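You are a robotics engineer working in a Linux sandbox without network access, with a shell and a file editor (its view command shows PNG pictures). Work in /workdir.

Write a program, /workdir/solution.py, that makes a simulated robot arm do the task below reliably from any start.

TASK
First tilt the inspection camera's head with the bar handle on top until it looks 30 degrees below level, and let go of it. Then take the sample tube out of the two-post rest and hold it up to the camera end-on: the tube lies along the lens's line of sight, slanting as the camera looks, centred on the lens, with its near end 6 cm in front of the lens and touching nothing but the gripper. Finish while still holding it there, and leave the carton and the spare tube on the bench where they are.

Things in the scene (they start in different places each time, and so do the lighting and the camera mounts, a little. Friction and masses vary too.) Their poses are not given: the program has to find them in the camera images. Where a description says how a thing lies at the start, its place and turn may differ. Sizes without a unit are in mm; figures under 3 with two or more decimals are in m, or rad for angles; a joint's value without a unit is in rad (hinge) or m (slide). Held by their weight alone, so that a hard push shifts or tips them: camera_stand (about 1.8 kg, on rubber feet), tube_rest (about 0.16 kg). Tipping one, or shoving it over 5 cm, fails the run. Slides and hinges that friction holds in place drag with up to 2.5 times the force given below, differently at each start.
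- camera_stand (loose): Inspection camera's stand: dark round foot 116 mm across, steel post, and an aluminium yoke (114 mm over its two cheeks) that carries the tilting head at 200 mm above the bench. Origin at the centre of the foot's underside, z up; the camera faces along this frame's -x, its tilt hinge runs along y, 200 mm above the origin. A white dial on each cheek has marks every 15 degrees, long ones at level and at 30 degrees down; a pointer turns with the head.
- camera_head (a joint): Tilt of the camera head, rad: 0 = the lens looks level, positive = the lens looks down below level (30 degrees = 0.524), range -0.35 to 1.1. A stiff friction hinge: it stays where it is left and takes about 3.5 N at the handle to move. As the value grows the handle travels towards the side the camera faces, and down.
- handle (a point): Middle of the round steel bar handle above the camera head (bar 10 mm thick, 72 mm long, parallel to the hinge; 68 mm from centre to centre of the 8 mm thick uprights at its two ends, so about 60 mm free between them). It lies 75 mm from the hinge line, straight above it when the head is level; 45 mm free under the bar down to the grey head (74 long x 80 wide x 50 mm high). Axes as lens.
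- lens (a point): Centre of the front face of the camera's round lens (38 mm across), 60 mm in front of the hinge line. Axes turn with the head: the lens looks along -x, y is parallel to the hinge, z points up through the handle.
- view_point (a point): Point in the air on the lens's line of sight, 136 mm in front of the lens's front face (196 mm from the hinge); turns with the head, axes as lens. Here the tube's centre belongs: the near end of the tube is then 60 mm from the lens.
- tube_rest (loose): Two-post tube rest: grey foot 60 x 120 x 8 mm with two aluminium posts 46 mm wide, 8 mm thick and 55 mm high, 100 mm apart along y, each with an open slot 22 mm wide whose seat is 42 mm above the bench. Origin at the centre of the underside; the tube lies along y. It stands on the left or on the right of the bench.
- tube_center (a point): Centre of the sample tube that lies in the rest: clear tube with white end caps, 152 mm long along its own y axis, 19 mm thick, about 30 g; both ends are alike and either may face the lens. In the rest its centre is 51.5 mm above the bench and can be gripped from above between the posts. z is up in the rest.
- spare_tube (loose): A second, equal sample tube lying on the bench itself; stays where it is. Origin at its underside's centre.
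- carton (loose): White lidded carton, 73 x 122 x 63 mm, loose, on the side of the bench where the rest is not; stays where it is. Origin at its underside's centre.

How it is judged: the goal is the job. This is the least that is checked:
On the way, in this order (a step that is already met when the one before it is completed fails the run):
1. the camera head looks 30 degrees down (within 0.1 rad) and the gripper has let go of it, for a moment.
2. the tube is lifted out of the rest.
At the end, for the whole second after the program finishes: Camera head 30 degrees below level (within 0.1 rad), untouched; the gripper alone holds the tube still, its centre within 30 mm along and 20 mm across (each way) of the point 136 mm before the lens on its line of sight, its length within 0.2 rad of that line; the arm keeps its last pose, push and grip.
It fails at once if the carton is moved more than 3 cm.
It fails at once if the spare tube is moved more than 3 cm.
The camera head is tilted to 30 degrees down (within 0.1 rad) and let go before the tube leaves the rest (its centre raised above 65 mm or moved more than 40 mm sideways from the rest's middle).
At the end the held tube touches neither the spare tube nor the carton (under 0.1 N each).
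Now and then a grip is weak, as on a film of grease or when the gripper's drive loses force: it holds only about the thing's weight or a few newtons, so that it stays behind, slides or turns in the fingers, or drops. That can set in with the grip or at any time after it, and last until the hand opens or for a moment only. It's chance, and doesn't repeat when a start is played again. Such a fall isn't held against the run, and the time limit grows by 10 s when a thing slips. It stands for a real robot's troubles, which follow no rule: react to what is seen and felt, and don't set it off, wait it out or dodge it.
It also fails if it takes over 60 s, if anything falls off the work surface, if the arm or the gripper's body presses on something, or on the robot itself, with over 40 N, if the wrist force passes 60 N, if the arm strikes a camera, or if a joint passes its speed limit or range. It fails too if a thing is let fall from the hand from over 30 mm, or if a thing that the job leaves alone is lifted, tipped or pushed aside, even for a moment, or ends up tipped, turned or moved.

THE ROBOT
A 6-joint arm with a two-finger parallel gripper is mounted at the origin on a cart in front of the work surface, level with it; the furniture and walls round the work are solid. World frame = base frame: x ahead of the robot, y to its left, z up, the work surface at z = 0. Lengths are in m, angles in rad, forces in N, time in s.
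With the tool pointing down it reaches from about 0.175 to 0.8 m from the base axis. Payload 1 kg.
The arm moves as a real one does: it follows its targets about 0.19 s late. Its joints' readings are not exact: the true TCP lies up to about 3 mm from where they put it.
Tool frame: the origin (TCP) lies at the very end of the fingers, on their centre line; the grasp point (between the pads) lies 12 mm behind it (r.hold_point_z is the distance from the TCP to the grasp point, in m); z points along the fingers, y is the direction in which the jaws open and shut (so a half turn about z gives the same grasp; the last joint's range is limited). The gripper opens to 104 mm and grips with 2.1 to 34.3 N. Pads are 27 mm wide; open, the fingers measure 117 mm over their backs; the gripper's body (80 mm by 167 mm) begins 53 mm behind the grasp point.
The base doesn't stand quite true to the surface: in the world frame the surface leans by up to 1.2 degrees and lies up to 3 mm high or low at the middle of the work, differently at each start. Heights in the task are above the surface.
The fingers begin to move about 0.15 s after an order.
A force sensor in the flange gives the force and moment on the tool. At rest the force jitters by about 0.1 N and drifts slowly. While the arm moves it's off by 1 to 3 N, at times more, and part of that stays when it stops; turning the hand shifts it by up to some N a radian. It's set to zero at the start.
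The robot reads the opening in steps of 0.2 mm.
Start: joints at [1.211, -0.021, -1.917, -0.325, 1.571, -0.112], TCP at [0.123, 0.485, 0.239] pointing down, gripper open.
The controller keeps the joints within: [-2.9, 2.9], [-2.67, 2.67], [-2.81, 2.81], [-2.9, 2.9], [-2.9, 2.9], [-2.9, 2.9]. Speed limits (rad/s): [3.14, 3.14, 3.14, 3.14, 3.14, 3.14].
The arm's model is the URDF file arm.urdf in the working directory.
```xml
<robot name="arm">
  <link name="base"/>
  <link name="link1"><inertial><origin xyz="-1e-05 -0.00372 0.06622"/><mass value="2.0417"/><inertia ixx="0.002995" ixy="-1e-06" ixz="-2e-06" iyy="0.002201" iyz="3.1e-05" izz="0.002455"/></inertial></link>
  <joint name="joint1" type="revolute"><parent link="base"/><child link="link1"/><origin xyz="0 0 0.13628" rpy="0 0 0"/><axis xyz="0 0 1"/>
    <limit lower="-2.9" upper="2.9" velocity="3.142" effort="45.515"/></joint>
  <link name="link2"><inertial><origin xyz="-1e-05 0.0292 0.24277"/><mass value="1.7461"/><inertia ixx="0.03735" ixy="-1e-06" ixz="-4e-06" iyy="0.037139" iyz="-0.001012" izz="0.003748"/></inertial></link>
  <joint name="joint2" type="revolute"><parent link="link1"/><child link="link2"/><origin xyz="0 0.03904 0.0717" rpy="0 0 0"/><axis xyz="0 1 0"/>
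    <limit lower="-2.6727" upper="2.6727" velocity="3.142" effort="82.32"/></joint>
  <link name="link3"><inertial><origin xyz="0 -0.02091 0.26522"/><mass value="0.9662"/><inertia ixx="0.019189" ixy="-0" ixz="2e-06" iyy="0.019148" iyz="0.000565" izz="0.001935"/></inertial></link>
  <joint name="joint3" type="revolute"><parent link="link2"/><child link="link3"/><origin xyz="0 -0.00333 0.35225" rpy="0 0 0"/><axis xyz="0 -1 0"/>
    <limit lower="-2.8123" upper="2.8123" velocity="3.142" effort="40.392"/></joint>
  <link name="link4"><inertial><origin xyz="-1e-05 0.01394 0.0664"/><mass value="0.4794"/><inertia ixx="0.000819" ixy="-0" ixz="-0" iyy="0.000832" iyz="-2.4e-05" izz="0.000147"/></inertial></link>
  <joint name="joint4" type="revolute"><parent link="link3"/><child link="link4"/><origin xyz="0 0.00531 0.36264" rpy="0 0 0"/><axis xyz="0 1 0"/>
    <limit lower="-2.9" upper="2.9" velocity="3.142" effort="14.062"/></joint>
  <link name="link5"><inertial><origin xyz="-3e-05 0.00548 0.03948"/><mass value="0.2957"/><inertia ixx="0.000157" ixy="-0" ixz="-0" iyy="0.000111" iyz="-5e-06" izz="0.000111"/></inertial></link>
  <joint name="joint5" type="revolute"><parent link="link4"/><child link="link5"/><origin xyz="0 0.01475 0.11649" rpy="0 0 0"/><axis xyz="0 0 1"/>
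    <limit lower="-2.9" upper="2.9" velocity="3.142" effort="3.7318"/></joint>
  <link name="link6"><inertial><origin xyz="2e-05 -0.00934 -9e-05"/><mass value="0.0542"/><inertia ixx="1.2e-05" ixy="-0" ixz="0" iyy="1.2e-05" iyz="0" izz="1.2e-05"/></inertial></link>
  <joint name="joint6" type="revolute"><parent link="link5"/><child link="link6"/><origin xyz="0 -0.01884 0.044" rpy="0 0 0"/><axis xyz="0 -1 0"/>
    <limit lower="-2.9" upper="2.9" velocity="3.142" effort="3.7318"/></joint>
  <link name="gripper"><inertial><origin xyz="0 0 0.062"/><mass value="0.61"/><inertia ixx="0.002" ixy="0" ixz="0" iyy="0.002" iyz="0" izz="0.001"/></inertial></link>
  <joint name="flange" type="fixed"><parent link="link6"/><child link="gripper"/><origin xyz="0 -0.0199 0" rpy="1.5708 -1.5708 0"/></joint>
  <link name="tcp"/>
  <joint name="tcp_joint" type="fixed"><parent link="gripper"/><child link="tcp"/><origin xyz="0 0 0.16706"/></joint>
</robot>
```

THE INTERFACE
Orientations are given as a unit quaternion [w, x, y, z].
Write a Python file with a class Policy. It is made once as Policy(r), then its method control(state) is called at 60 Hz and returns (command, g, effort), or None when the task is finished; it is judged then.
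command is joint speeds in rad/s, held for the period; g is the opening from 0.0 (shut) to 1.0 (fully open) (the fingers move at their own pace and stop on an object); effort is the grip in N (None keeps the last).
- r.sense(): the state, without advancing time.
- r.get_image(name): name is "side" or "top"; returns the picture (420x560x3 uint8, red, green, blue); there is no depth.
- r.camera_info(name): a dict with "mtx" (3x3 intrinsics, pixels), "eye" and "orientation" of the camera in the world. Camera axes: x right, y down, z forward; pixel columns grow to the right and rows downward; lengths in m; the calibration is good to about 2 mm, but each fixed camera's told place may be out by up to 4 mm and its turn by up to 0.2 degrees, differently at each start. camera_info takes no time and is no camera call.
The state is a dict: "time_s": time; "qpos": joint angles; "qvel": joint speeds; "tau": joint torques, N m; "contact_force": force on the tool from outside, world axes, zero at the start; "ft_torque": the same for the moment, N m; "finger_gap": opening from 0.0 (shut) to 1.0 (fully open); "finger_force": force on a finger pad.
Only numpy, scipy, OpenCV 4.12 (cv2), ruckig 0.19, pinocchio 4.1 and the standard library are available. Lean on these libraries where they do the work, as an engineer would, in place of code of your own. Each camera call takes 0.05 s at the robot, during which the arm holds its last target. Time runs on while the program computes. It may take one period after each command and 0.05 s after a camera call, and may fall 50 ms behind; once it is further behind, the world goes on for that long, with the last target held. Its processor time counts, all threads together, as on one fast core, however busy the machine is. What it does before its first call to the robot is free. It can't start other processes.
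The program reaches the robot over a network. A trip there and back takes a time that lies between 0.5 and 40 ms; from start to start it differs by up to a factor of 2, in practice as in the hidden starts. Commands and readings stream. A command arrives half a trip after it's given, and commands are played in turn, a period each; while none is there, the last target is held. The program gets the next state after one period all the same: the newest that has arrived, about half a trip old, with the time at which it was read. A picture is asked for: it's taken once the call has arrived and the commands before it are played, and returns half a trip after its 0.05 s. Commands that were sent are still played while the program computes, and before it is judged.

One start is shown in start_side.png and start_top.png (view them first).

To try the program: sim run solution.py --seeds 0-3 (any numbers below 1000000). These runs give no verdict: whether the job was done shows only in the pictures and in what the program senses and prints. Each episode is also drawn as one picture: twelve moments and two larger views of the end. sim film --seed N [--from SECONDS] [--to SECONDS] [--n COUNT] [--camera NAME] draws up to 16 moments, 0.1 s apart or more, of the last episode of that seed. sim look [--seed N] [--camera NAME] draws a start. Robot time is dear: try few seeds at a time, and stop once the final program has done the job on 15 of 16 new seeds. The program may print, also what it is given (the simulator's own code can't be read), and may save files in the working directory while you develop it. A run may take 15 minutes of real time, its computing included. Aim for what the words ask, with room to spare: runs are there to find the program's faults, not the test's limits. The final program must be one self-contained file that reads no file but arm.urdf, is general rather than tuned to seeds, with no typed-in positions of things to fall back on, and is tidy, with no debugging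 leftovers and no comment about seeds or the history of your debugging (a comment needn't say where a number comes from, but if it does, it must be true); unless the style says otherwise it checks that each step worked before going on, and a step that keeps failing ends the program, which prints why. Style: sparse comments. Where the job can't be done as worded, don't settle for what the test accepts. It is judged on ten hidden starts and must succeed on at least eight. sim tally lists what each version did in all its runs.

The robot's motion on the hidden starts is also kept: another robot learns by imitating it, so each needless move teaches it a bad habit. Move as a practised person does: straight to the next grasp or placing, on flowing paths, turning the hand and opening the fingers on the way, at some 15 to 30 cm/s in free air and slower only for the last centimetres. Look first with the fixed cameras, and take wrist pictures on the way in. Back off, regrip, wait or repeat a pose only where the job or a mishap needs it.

```bash
cd /workdir; ls -la; cat arm.urdf | head -50; sim --help; nproc; python3 --version
```

View /workdir/start_side.png

View /workdir/start_top.png

```text
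total 696
drwxr-xr-x  3 agent agent   4096 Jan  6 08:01 .
drwxr-xr-x 23 root  root    4096 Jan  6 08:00 ..
-rw-r--r--  1 agent agent   3043 Jan  1  1970 arm.urdf
drwxr-xr-x  2 agent agent   4096 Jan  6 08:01 pics
-rw-r--r--  1 agent agent 335617 Jan  1  1970 start_side.png
-rw-r--r--  1 agent agent 357138 Jan  1  1970 start_top.png
<robot name="arm">
  <link name="base"/>
  <link name="link1"><inertial><origin xyz="-1e-05 -0.00372 0.06622"/><mass value="2.0417"/><inertia ixx="0.002995" ixy="-1e-06" ixz="-2e-06" iyy="0.002201" iyz="3.1e-05" izz="0.002455"/></inertial></link>
  <joint name="joint1" type="revolute"><parent link="base"/><child link="link1"/><origin xyz="0 0 0.13628" rpy="0 0 0"/><axis xyz="0 0 1"/>
    <limit lower="-2.9" upper="2.9" velocity="3.142" effort="45.515"/></joint>
  <link name="link2"><inertial><origin xyz="-1e-05 0.0292 0.24277"/><mass value="1.7461"/><inertia ixx="0.03735" ixy="-1e-06" ixz="-4e-06" iyy="0.037139" iyz="-0.001012" izz="0.003748"/></inertial></link>
  <joint name="joint2" type="revolute"><parent link="link1"/><child link="link2"/><origin xyz="0 0.03904 0.0717" rpy="0 0 0"/><axis xyz="0 1 0"/>
    <limit lower="-2.6727" upper="2.6727" velocity="3.142" effort="82.32"/></joint>
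  <link name="link3"><inertial><origin xyz="0 -0.02091 0.26522"/><mass value="0.9662"/><inertia ixx="0.019189" ixy="-0" ixz="2e-06" iyy="0.019148" iyz="0.000565" izz="0.001935"/></inertial></link>
  <joint name="joint3" type="revolute"><parent link="link2"/><child link="link3"/><origin xyz="0 -0.00333 0.35225" rpy="0 0 0"/><axis xyz="0 -1 0"/>
    <limit lower="-2.8123" upper="2.8123" velocity="3.142" effort="40.392"/></joint>
  <link name="link4"><inertial><origin xyz="-1e-05 0.01394 0.0664"/><mass value="0.4794"/><inertia ixx="0.000819" ixy="-0" ixz="-0" iyy="0.000832" iyz="-2.4e-05" izz="0.000147"/></inertial></link>
  <joint name="joint4" type="revolute"><parent link="link3"/><child link="link4"/><origin xyz="0 0.00531 0.36264" rpy="0 0 0"/><axis xyz="0 1 0"/>
    <limit lower="-2.9" upper="2.9" velocity="3.142" effort="14.062"/></joint>
  <link name="link5"><inertial><origin xyz="-3e-05 0.00548 0.03948"/><mass value="0.2957"/><inertia ixx="0.000157" ixy="-0" ixz="-0" iyy="0.000111" iyz="-5e-06" izz="0.000111"/></inertial></link>
  <joint name="joint5" type="revolute"><parent link="link4"/><child link="link5"/><origin xyz="0 0.01475 0.11649" rpy="0 0 0"/><axis xyz="0 0 1"/>
    <limit lower="-2.9" upper="2.9" velocity="3.142" effort="3.7318"/></joint>
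  <link name="link6"><inertial><origin xyz="2e-05 -0.00934 -9e-05"/><mass value="0.0542"/><inertia ixx="1.2e-05" ixy="-0" ixz="0" iyy="1.2e-05" iyz="0" izz="1.2e-05"/></inertial></link>
  <joint name="joint6" type="revolute"><parent link="link5"/><child link="link6"/><origin xyz="0 -0.01884 0.044" rpy="0 0 0"/><axis xyz="0 -1 0"/>
    <limit lower="-2.9" upper="2.9" velocity="3.142" effort="3.7318"/></joint>
  <link name="gripper"><inertial><origin xyz="0 0 0.062"/><mass value="0.61"/><inertia ixx="0.002" ixy="0" ixz="0" iyy="0.002" iyz="0" izz="0.001"/></inertial></link>
  <joint name="flange" type="fixed"><parent link="link6"/><child link="gripper"/><origin xyz="0 -0.0199 0" rpy="1.5708 -1.5708 0"/></joint>
  <link name="tcp"/>
  <joint name="tcp_joint" type="fixed"><parent link="gripper"/><child link="tcp"/><origin xyz="0 0 0.16706"/></joint>
</robot>usage: sim [-h] {run,look,film,tally} ...

positional arguments:
  {run,look,film,tally}

options:
  -h, --help            show this help message and exit
4
Python 3.13.15
```

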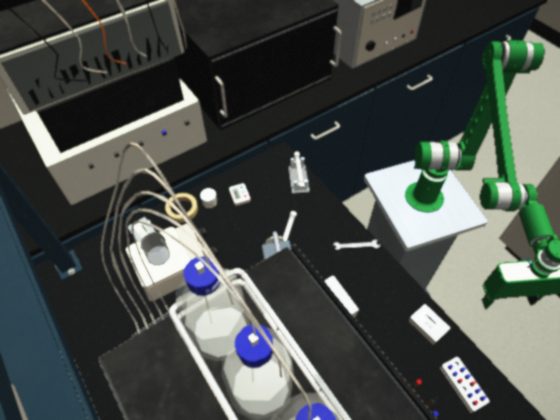

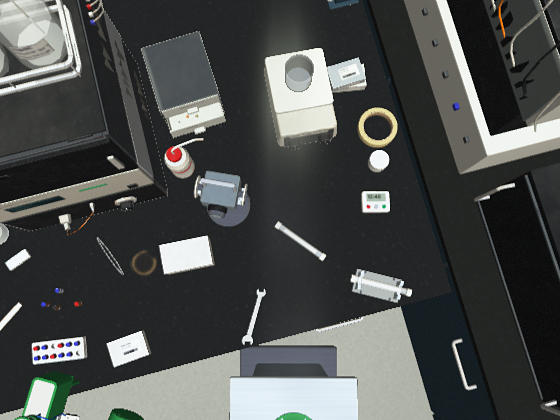

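```bash
cd /workdir; sim run -h; sim look -h; sim film -h; sim tally; ls pics; sim look --seed 1; ls pics
```

```text
usage: sim run [-h] [--seeds SEEDS] [--film] program

positional arguments:
  program

options:
  -h, --help     show this help message and exit
  --seeds SEEDS
  --film
usage: sim look [-h] [--seed SEED] [--camera CAMERA]

options:
  -h, --help       show this help message and exit
  --seed SEED
  --camera CAMERA
usage: sim film [-h] [--seed SEED] [--from START] [--to STOP] [--n N]
                [--camera CAMERA]

options:
  -h, --help       show this help message and exit
  --seed SEED
  --from START
  --to STOP
  --n N
  --camera CAMERA
no runs yet
picture: /workdir/pics/look_1.png
look_1.png
```

View /workdir/pics/look_1.png

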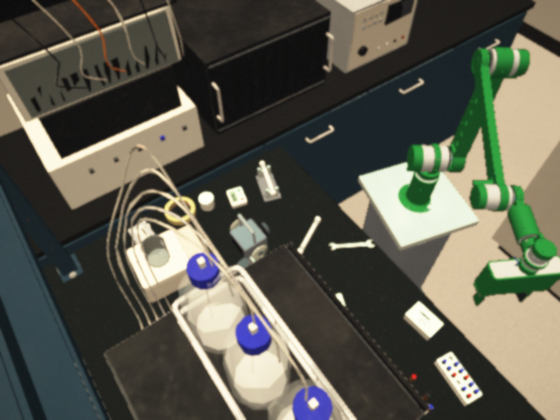

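```bash
cd /workdir; mkdir -p dev/data; cat > dev/cap.py <<'E'
import numpy as np, pickle, time, os
class Policy:
    def __init__(s, r):
        s.r=r
    def control(s, st):
        r=s.r
        d={'state':st}
        for n in ('top','side'):
            d[n]=[r.get_image(n) for _ in range(3)]; d[n+'_info']=r.camera_info(n)
        print({k:d[k] for k in ('state','top_info','side_info')}, r.hold_point_z, [a for a in dir(r) if a[0]!='_'])
        k=len(os.listdir('/workdir/dev/data'))
        pickle.dump(d,open(f'/workdir/dev/data/{time.time():.3f}.pkl','wb'))
        return None
E
time sim run dev/cap.py --seeds 0-3; ls dev/data pics
```

```text
seed 0: ran (1.84 s)
  peaks (forces smoothed over 0.04 s; joint_speed as a share of its limit): {'wrist_N': 0.01, 'joint_speed': 0.0}
  printed:
    {'state': {'time_s': 0.0, 'qpos': array([ 1.21327863, -0.01917108, -1.91653618, -0.32008981,  1.57239099,
           -0.11186622]), 'qvel': array([ 4.60193594e-04, -2.74886277e-04, -4.59464730e-04, -5.51415928e-05,
           -1.00430565e-03, -3.58410830e-04]), 'tau': array([-1.55512609e-02, -8.59506484e+00,  1.01104551e+01, -1.84816329e+00,
           -5.41719056e-03,  2.35041870e-03]), 'contact_force': array([0., 0., 0.]), 'ft_torque': array([-6.89360063e-05, -9.69951632e-04,  5.86733829e-04]), 'finger_force': 0.0, 'finger_gap': 1.0}, 'top_info': {'mtx': array([[570.11768815,   0.        , 275.40647076],
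           [  0.        , 570.11768815, 209.78137188],
           [  0.        ,   0.        ,   1.        ]]), 'eye': array([0.35191182, 0.03510004, 1.47741642]), 'orientation': array([-0.05410167,  0.70646865, -0.70406219,  0.04766024])}, 'side_info': {'mtx': array([[456.11669229,   0.        , 278.65982715],
           [  0.        , 456.11669229, 215.27742928],
           [  0.        ,   0.        ,   1.        ]]), 'eye': array([0.76786265, 0.73202185, 1.26275802]), 'orientation': array([-0.04886336,  0.16014236,  0.9404673 , -0.29578379])}} 0.0115 ['PlanningError', 'camera_info', 'get_image', 'hold_point_z', 'sense']
seed 1: ran (1.77 s)
  peaks (forces smoothed over 0.04 s; joint_speed as a share of its limit): {'wrist_N': 0.02, 'joint_speed': 0.0}
  printed:
    {'state': {'time_s': 0.0, 'qpos': array([ 1.21337798, -0.0191597 , -1.91655042, -0.32008316,  1.57257801,
           -0.11177743]), 'qvel': array([-3.37787643e-04,  2.46635753e-04,  5.86456422e-05,  2.74572318e-04,
           -3.65403080e-04, -2.68234839e-05]), 'tau': array([-1.91128174e-01, -8.45713957e+00,  1.01684769e+01, -1.85691461e+00,
           -2.55254845e-02,  5.29921912e-03]), 'contact_force': array([0., 0., 0.]), 'ft_torque': array([0.01124229, 0.00749443, 0.00423622]), 'finger_force': 0.0, 'finger_gap': 1.0}, 'top_info': {'mtx': array([[570.11768815,   0.        , 275.40647076],
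           [  0.        , 570.11768815, 209.78137188],
           [  0.        ,   0.        ,   1.        ]]), 'eye': array([0.37804391, 0.04171346, 1.47426577]), 'orientation': array([ 0.03356939, -0.69949832,  0.71276256, -0.039303  ])}, 'side_info': {'mtx': array([[456.11669229,   0.        , 278.65982715],
           [  0.        , 456.11669229, 215.27742928],
           [  0.        ,   0.        ,   1.        ]]), 'eye': array([0.80603781, 0.75263132, 1.26996174]), 'orientation': array([-0.05824606,  0.16501767,  0.93771968, -0.30009727])}} 0.0115 ['PlanningError', 'camera_info', 'get_image', 'hold_point_z', 'sense']
seed 2: ran (1.84 s)
  peaks (forces smoothed over 0.04 s; joint_speed as a share of its limit): {'wrist_N': 0.01, 'joint_speed': 0.0}
  printed:
    {'state': {'time_s': 0.0, 'qpos': array([ 1.21093384, -0.02055503, -1.92026097, -0.32019526,  1.57237699,
           -0.11184592]), 'qvel': array([-0.00029567, -0.00060417,  0.00038555,  0.00037429,  0.00040563,
           -0.00057186]), 'tau': array([ 1.56238252e-02, -1.07074035e+01,  9.05887922e+00, -1.80554608e+00,
           -3.32484242e-03, -4.21083196e-03]), 'contact_force': array([0., 0., 0.]), 'ft_torque': array([-0.00017258,  0.00163326,  0.00123163]), 'finger_force': 0.0, 'finger_gap': 1.0}, 'top_info': {'mtx': array([[570.11768815,   0.        , 275.40647076],
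           [  0.        , 570.11768815, 209.78137188],
           [  0.        ,   0.        ,   1.        ]]), 'eye': array([0.33289756, 0.01275012, 1.49688509]), 'orientation': array([ 0.05683411, -0.69451532,  0.71588085, -0.04396548])}, 'side_info': {'mtx': array([[456.11669229,   0.        , 278.65982715],
           [  0.        , 456.11669229, 215.27742928],
           [  0.        ,   0.        ,   1.        ]]), 'eye': array([0.78499056, 0.72725724, 1.28005635]), 'orientation': array([-0.04559283,  0.17096159,  0.94233241, -0.28408285])}} 0.0115 ['PlanningError', 'camera_info', 'get_image', 'hold_point_z', 'sense']
seed 3: ran (1.84 s)
  peaks (forces smoothed over 0.04 s; joint_speed as a share of its limit): {'wrist_N': 0.01, 'joint_speed': 0.0}
  printed:
    {'state': {'time_s': 0.0, 'qpos': array([ 1.21124242, -0.02056124, -1.91655574, -0.32013968,  1.56900773,
           -0.11198302]), 'qvel': array([-4.06296613e-04,  2.89356196e-04,  7.81359307e-04,  6.59149322e-04,
            8.51452095e-05, -8.04781516e-04]), 'tau': array([ 7.78069614e-01, -1.07094748e+01,  1.01045027e+01, -1.83838543e+00,
            3.87836801e-02, -6.28732691e-04]), 'contact_force': array([0., 0., 0.]), 'ft_torque': array([-0.00885043,  0.00138622,  0.00674691]), 'finger_force': 0.0, 'finger_gap': 1.0}, 'top_info': {'mtx': array([[570.11768815,   0.        , 275.40647076],
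           [  0.        , 570.11768815, 209.78137188],
           [  0.        ,   0.        ,   1.        ]]), 'eye': array([0.32405523, 0.02439789, 1.48743843]), 'orientation': array([ 0.05554537, -0.70053387,  0.70981988, -0.04819489])}, 'side_info': {'mtx': array([[456.11669229,   0.        , 278.65982715],
           [  0.        , 456.11669229, 215.27742928],
           [  0.        ,   0.        ,   1.        ]]), 'eye': array([0.74188054, 0.73429193, 1.27249368]), 'orientation': array([-0.04119169,  0.14368984,  0.94755945, -0.28246694])}} 0.0115 ['PlanningError', 'camera_info', 'get_image', 'hold_point_z', 'sense']
4 run
dev/data:
1799222501.797.pkl
1799222502.294.pkl
1799222502.392.pkl
1799222502.401.pkl

pics:
look_1.png

real	0m5.658s
user	0m0.023s
sys	0m0.008s
```

```bash
cd /workdir; rm dev/data/*; cat > dev/cap.py <<'E'
import numpy as np, pickle, time, os
class Policy:
    def __init__(s, r):
        s.r=r
    def control(s, st):
        r=s.r
        d={'state':st}
        for n in ('top','side'):
            d[n]=[r.get_image(n) for _ in range(2)]; d[n+'_info']=r.camera_info(n)
        k='%.5f'%d['top_info']['eye'][0]
        print('KEY',k)
        pickle.dump(d,open(f'/workdir/dev/data/k{k}.pkl','wb'))
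        return None
E
cat > dev/ren.py <<'E'
import sys,re,os
for l in sys.stdin:
    m=re.match(r'seed (\d+)',l)
    if m: s=m.group(1)
    m=re.search(r'KEY (\S+)',l)
    if m: os.rename(f'/workdir/dev/data/k{m.group(1)}.pkl',f'/workdir/dev/data/s{s}.pkl')
E
sim run dev/cap.py --seeds 0-15 | python3 dev/ren.py; ls dev/data
cat > dev/m.py <<'E'
import pickle,cv2,numpy as np
for n in ('top','side'):
  for b in range(2):
    ims=[]
    for s in range(8*b,8*b+8):
        d=pickle.load(open(f'dev/data/s{s}.pkl','rb'))
        im=d[n][0][...,::-1]
        im=im[120:380,110:470] if n=='top' else im[110:370,150:510]
        im=cv2.resize(im,None,fx=1.5,fy=1.5,interpolation=cv2.INTER_CUBIC); cv2.putText(im,str(s),(5,20),0,.7,(0,255,255),2)
        ims.append(im)
    ims.append(ims[0]*0)
    cv2.imwrite(f'pics/m_{n}{b}.png',np.vstack([np.hstack(ims[i:i+3]) for i in (0,3,6)]))
E
python3 dev/m.py
```

View /workdir/pics/m_top0.png

View /workdir/pics/m_top1.png

View /workdir/pics/m_side0.png

```text
s0.pkl
s1.pkl
s10.pkl
s11.pkl
s12.pkl
s13.pkl
s14.pkl
s15.pkl
s2.pkl
s3.pkl
s4.pkl
s5.pkl
s6.pkl
s7.pkl
s8.pkl
s9.pkl
```

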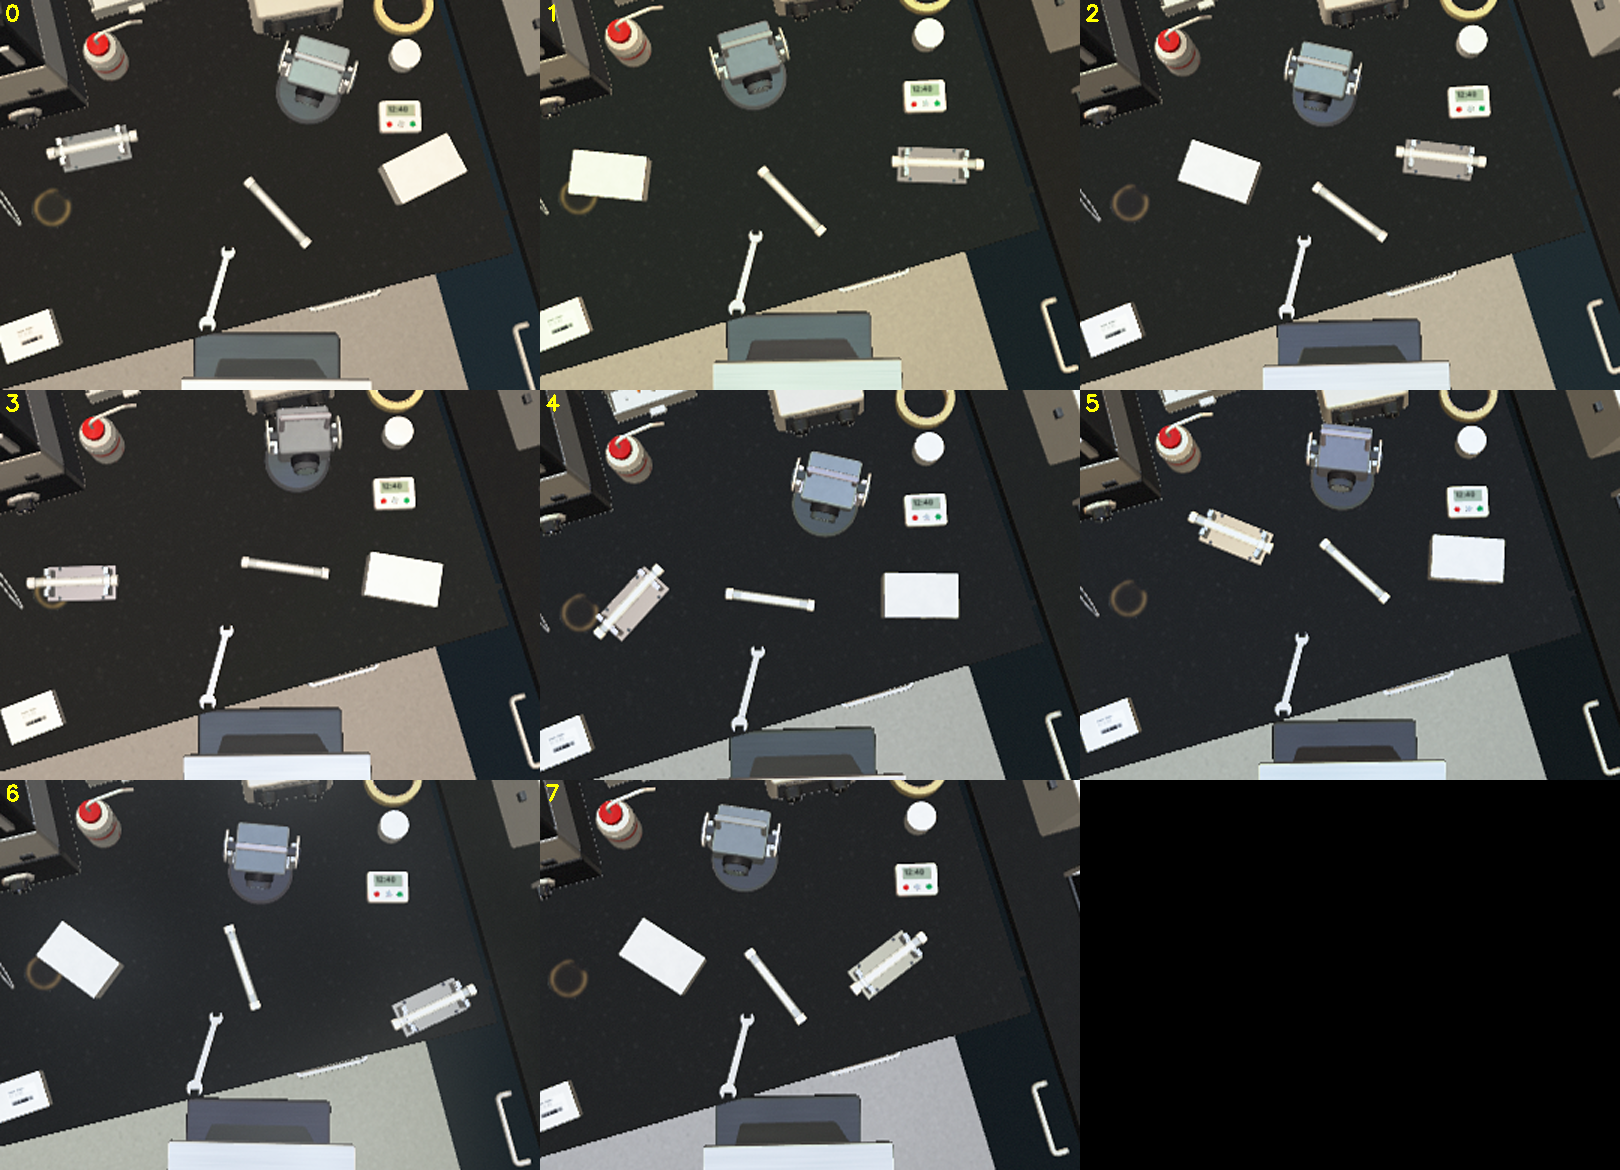

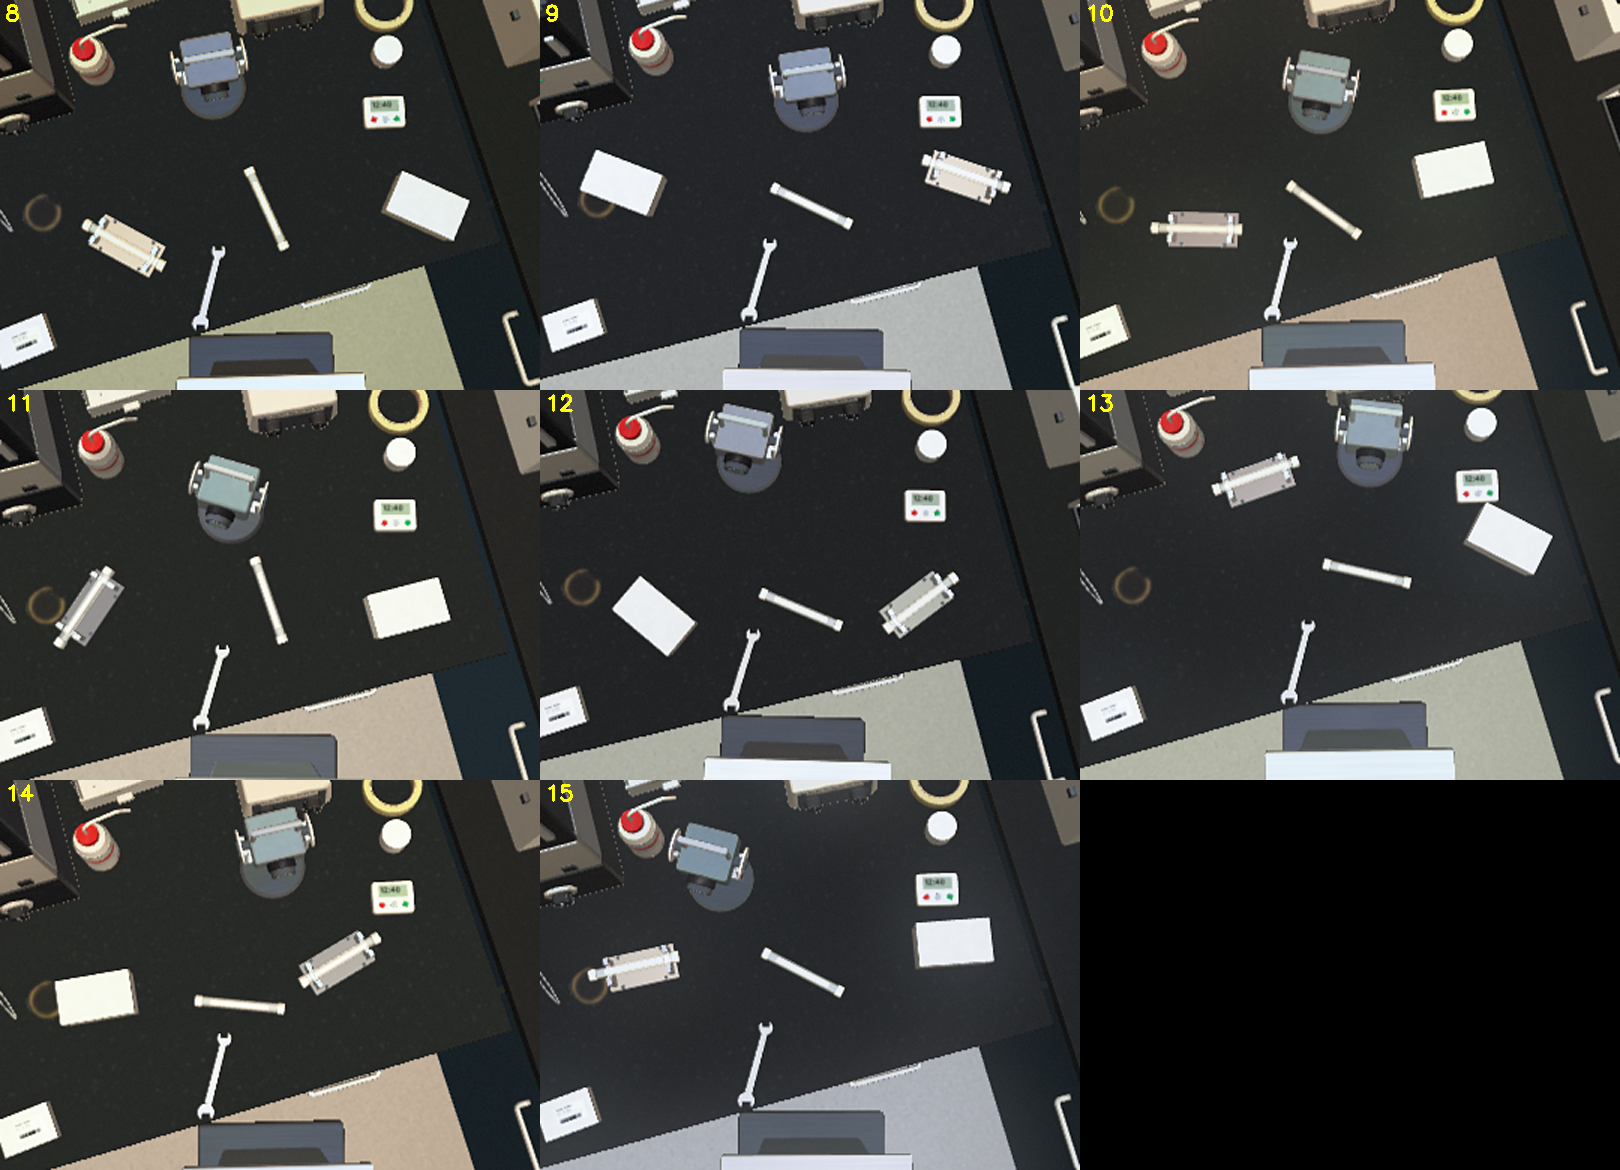

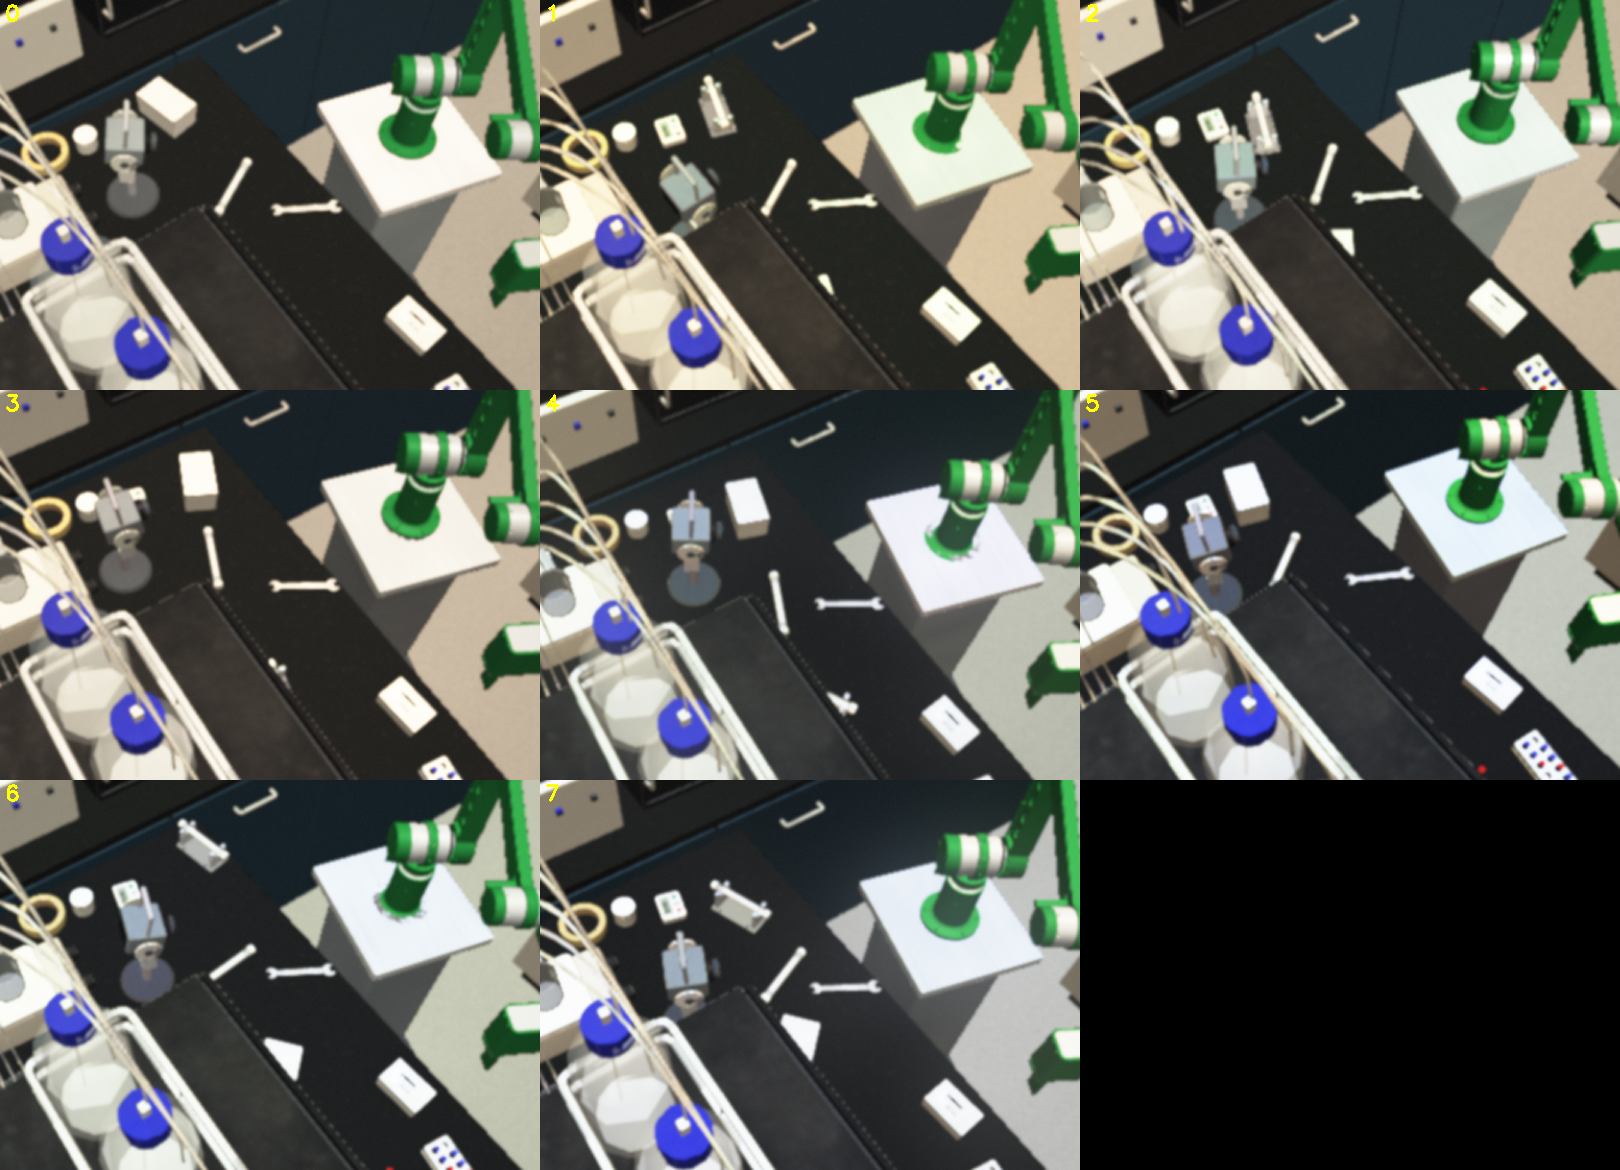

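```bash
cd /workdir; cat > dev/z.py <<'E'
import pickle,cv2,numpy as np
st={0:(317,75),1:(210,60),2:(243,75),3:(303,50),4:(290,95),5:(263,65),6:(260,75),7:(202,60)}
re={0:(92,148),1:(397,165),2:(360,160),3:(75,193),4:(90,212),5:(152,146),6:(435,227),7:(348,183)}
for nm,t in (('st',st),('re',re)):
    ims=[]
    for s,(u,v) in t.items():
        d=pickle.load(open(f'dev/data/s{s}.pkl','rb'))
        im=d['top'][0][...,::-1]
        u=int(u/1.5+110);v=int(v/1.5+120)
        ims.append(cv2.resize(im[v-40:v+40,u-40:u+40],None,fx=6,fy=6,interpolation=cv2.INTER_CUBIC))
    ims.append(ims[0]*0)
    cv2.imwrite(f'pics/z_{nm}.png',np.vstack([np.hstack(ims[i:i+3]) for i in (0,3,6)]))
d=pickle.load(open(f'dev/data/s0.pkl','rb'))
print(np.std(d['top'][0].astype(float)-d['top'][1]))
E
python3 dev/z.py
```

View /workdir/pics/z_st.png

View /workdir/pics/z_re.png

```text
1.667756000032631
```

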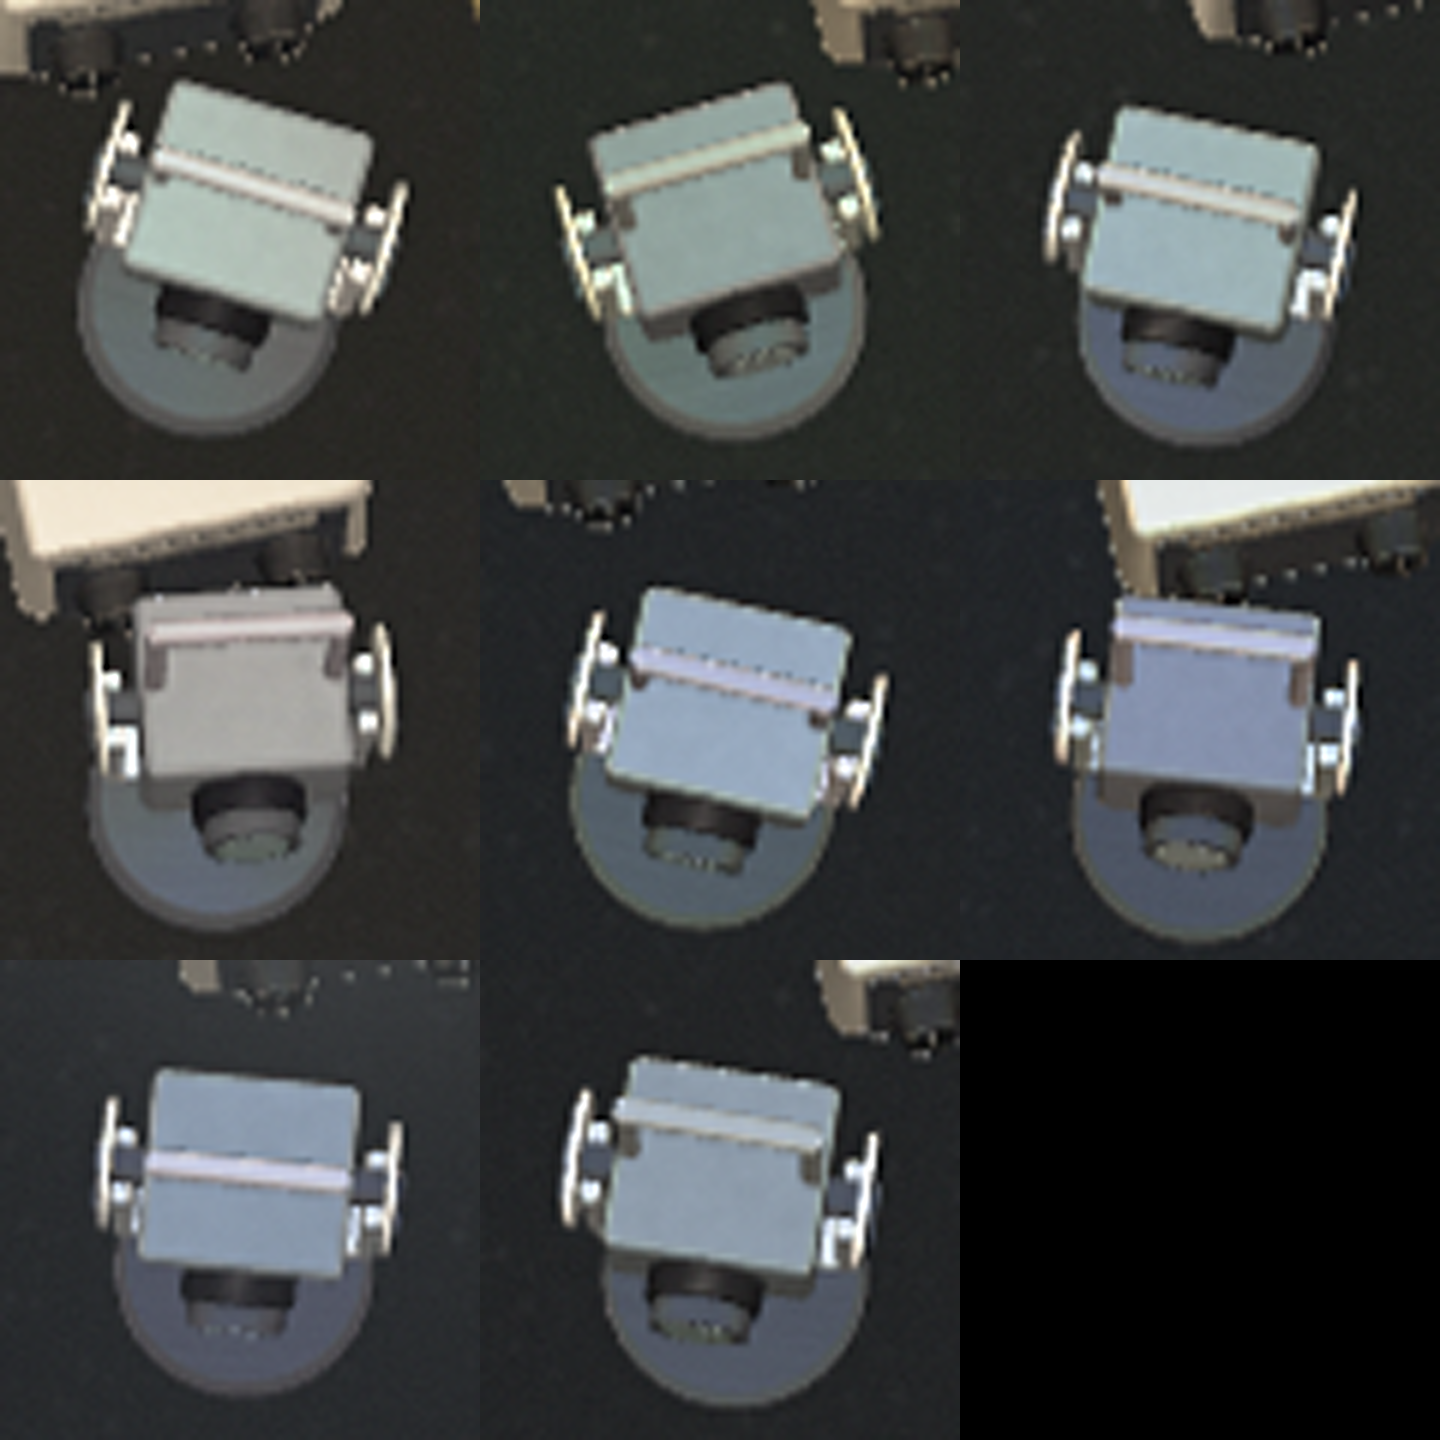

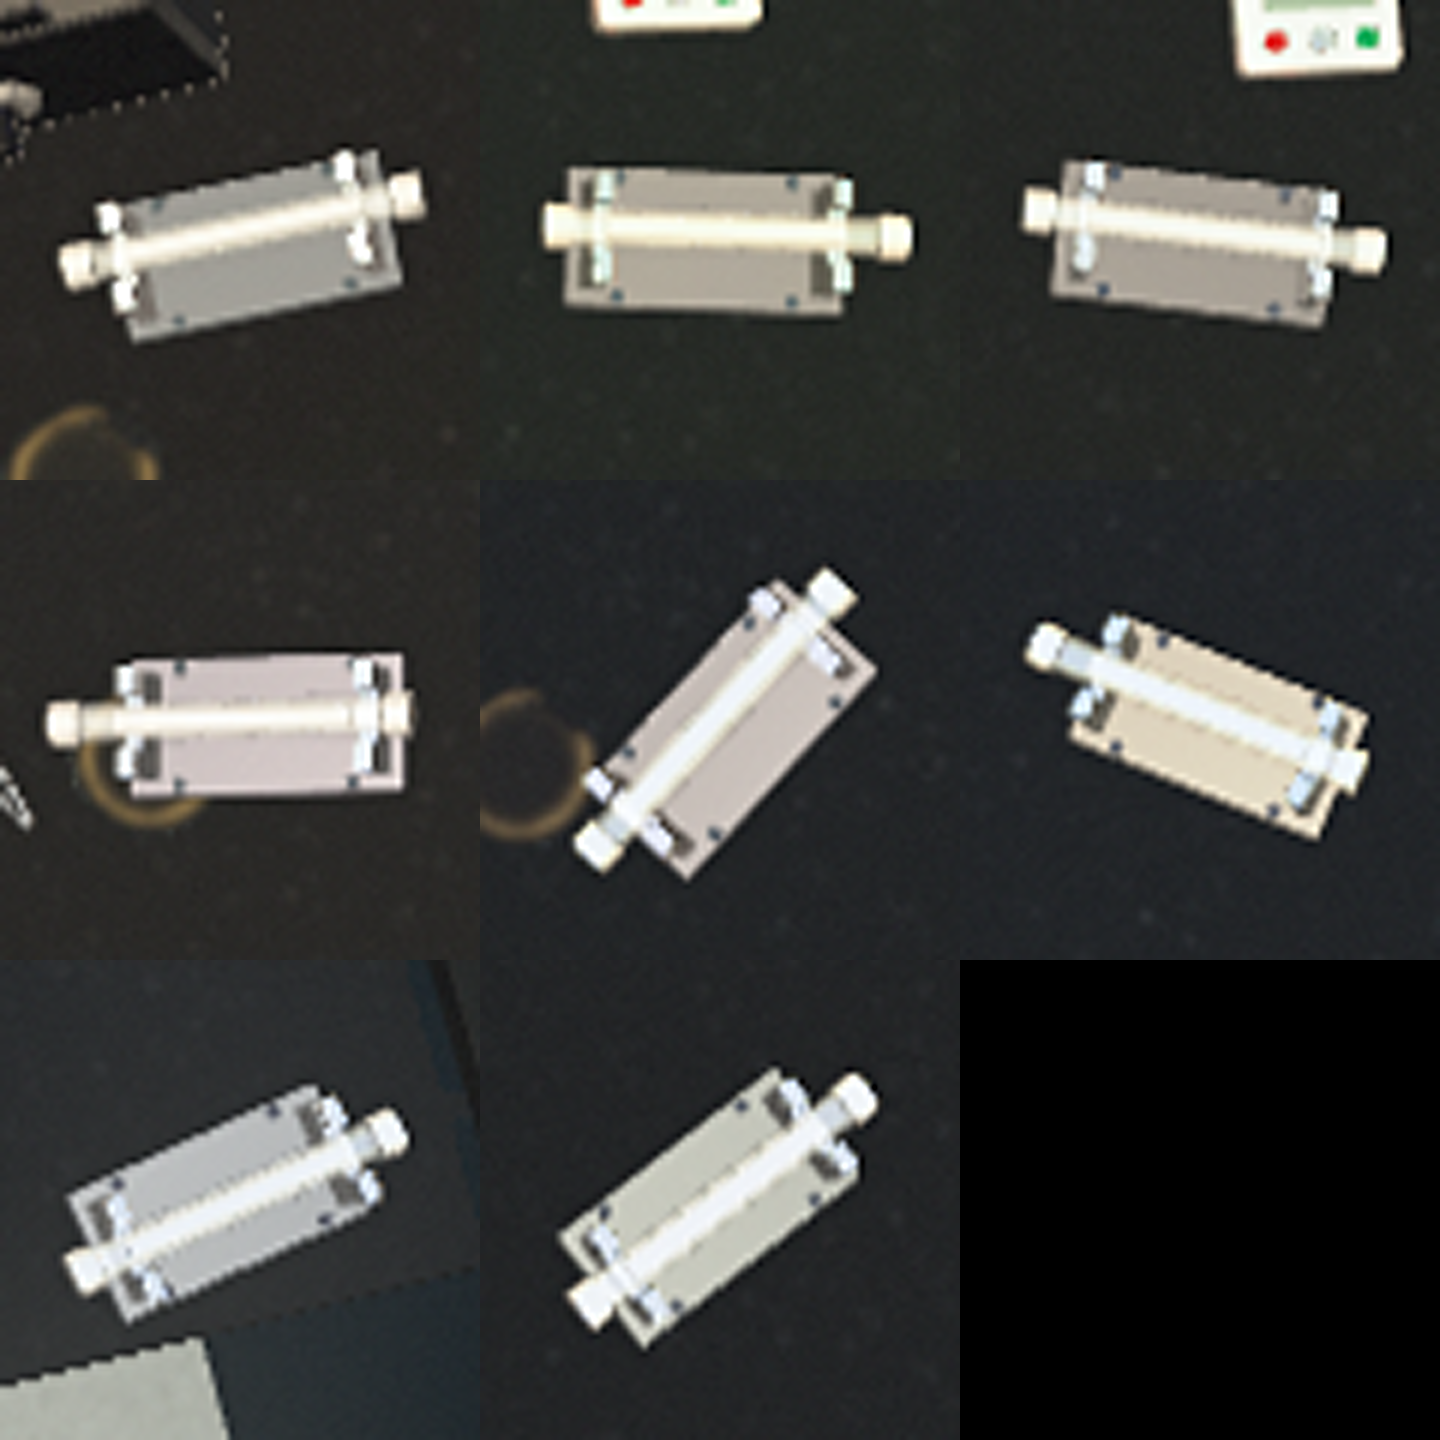

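```bash
cd /workdir; sim look --seed 0 --camera foo; cat > dev/z2.py <<'E'
import pickle,cv2,numpy as np
from scipy.spatial.transform import Rotation as Ro
st={0:(317,75),1:(210,60),2:(243,75),3:(303,50),4:(290,95),5:(263,65),6:(260,75),7:(202,60),8:(210,62),9:(267,78),10:(240,78),11:(228,95),12:(205,42),13:(295,36),14:(275,58),15:(168,73)}
re={0:(92,148),1:(397,165),2:(360,160),3:(75,193),4:(90,212),5:(152,146),6:(435,227),7:(348,183),8:(124,245),9:(425,174),10:(117,228),11:(86,217),12:(380,212),13:(176,88),14:(340,180),15:(95,188)}
def bp(i,u,v,z):
    R=Ro.from_quat(i['orientation'],scalar_first=True).as_matrix(); d=R@np.linalg.solve(i['mtx'],[u,v,1]); return i['eye']+d*(z-i['eye'][2])/d[2]
ims=[]
for s in st:
    d=pickle.load(open(f'dev/data/s{s}.pkl','rb'))
    f=lambda t,z:bp(d['top_info'],t[0]/1.5+110,t[1]/1.5+120,z)
    p=f(st[s],.21);print(s,p.round(3),f(re[s],.05).round(3))
    i=d['side_info'];R=Ro.from_quat(i['orientation'],scalar_first=True).as_matrix();q=i['mtx']@R.T@(p-i['eye']);u,v=(q[:2]/q[2]).astype(int)
    if s<9: ims.append(cv2.resize(d['side'][0][v-30:v+50,u-40:u+40,::-1],None,fx=6,fy=6,interpolation=cv2.INTER_CUBIC))
cv2.imwrite(f'pics/z.png',np.vstack([np.hstack(ims[i:i+3]) for i in (0,3,6)]))
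d=pickle.load(open(f'dev/data/s0.pkl','rb'))
for n,(u,v,z) in dict(hplc_corner=(165,200,0),hplc_l=(0,232,0),bottle=(180,165,0),timer=(375,202,.02),cup=(378,160,.04),hot=(305,140,0),wr1=(261,293,0),wr2=(248,340,0),edge1=(450,295,0),edge2=(100,385,0),e3=(370,30,0),box=(128,348,.02)).items(): print(n,bp(d['top_info'],u,v,z).round(3))
E
python3 dev/z2.py
```

View /workdir/pics/z.png

```text
0 [ 0.627 -0.057  0.21 ] [0.536 0.312 0.05 ]
1 [0.622 0.085 0.21 ] [ 0.47  -0.219  0.05 ]
2 [0.611 0.039 0.21 ] [ 0.492 -0.153  0.05 ]
3 [ 0.643 -0.049  0.21 ] [0.441 0.331 0.05 ]
4 [ 0.603 -0.035  0.21 ] [0.445 0.294 0.05 ]
5 [0.635 0.006 0.21 ] [0.535 0.198 0.05 ]
6 [0.609 0.012 0.21 ] [ 0.386 -0.289  0.05 ]
7 [0.623 0.078 0.21 ] [ 0.447 -0.156  0.05 ]
8 [0.644 0.082 0.21 ] [0.373 0.236 0.05 ]
9 [0.615 0.024 0.21 ] [ 0.486 -0.248  0.05 ]
10 [0.611 0.025 0.21 ] [0.39 0.24 0.05]
11 [0.595 0.071 0.21 ] [0.422 0.305 0.05 ]
12 [0.666 0.102 0.21 ] [ 0.421 -0.197  0.05 ]
13 [ 0.665 -0.031  0.21 ] [0.617 0.166 0.05 ]
14 [ 0.651 -0.002  0.21 ] [ 0.482 -0.11   0.05 ]
15 [0.617 0.159 0.21 ] [0.46 0.3  0.05]
hplc_corner [0.591 0.339 0.   ]
hplc_l [0.505 0.769 0.   ]
bottle [0.686 0.303 0.   ]
timer [ 0.584 -0.208  0.02 ]
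cup [ 0.691 -0.215  0.04 ]
hot [ 0.754 -0.029  0.   ]
wr1 [0.35  0.085 0.   ]
wr2 [0.232 0.117 0.   ]
edge1 [ 0.347 -0.398  0.   ]
edge2 [0.12  0.488 0.   ]
e3 [ 1.065 -0.208  0.   ]
box [0.213 0.416 0.02 ]
refused: cameras: side, top
```

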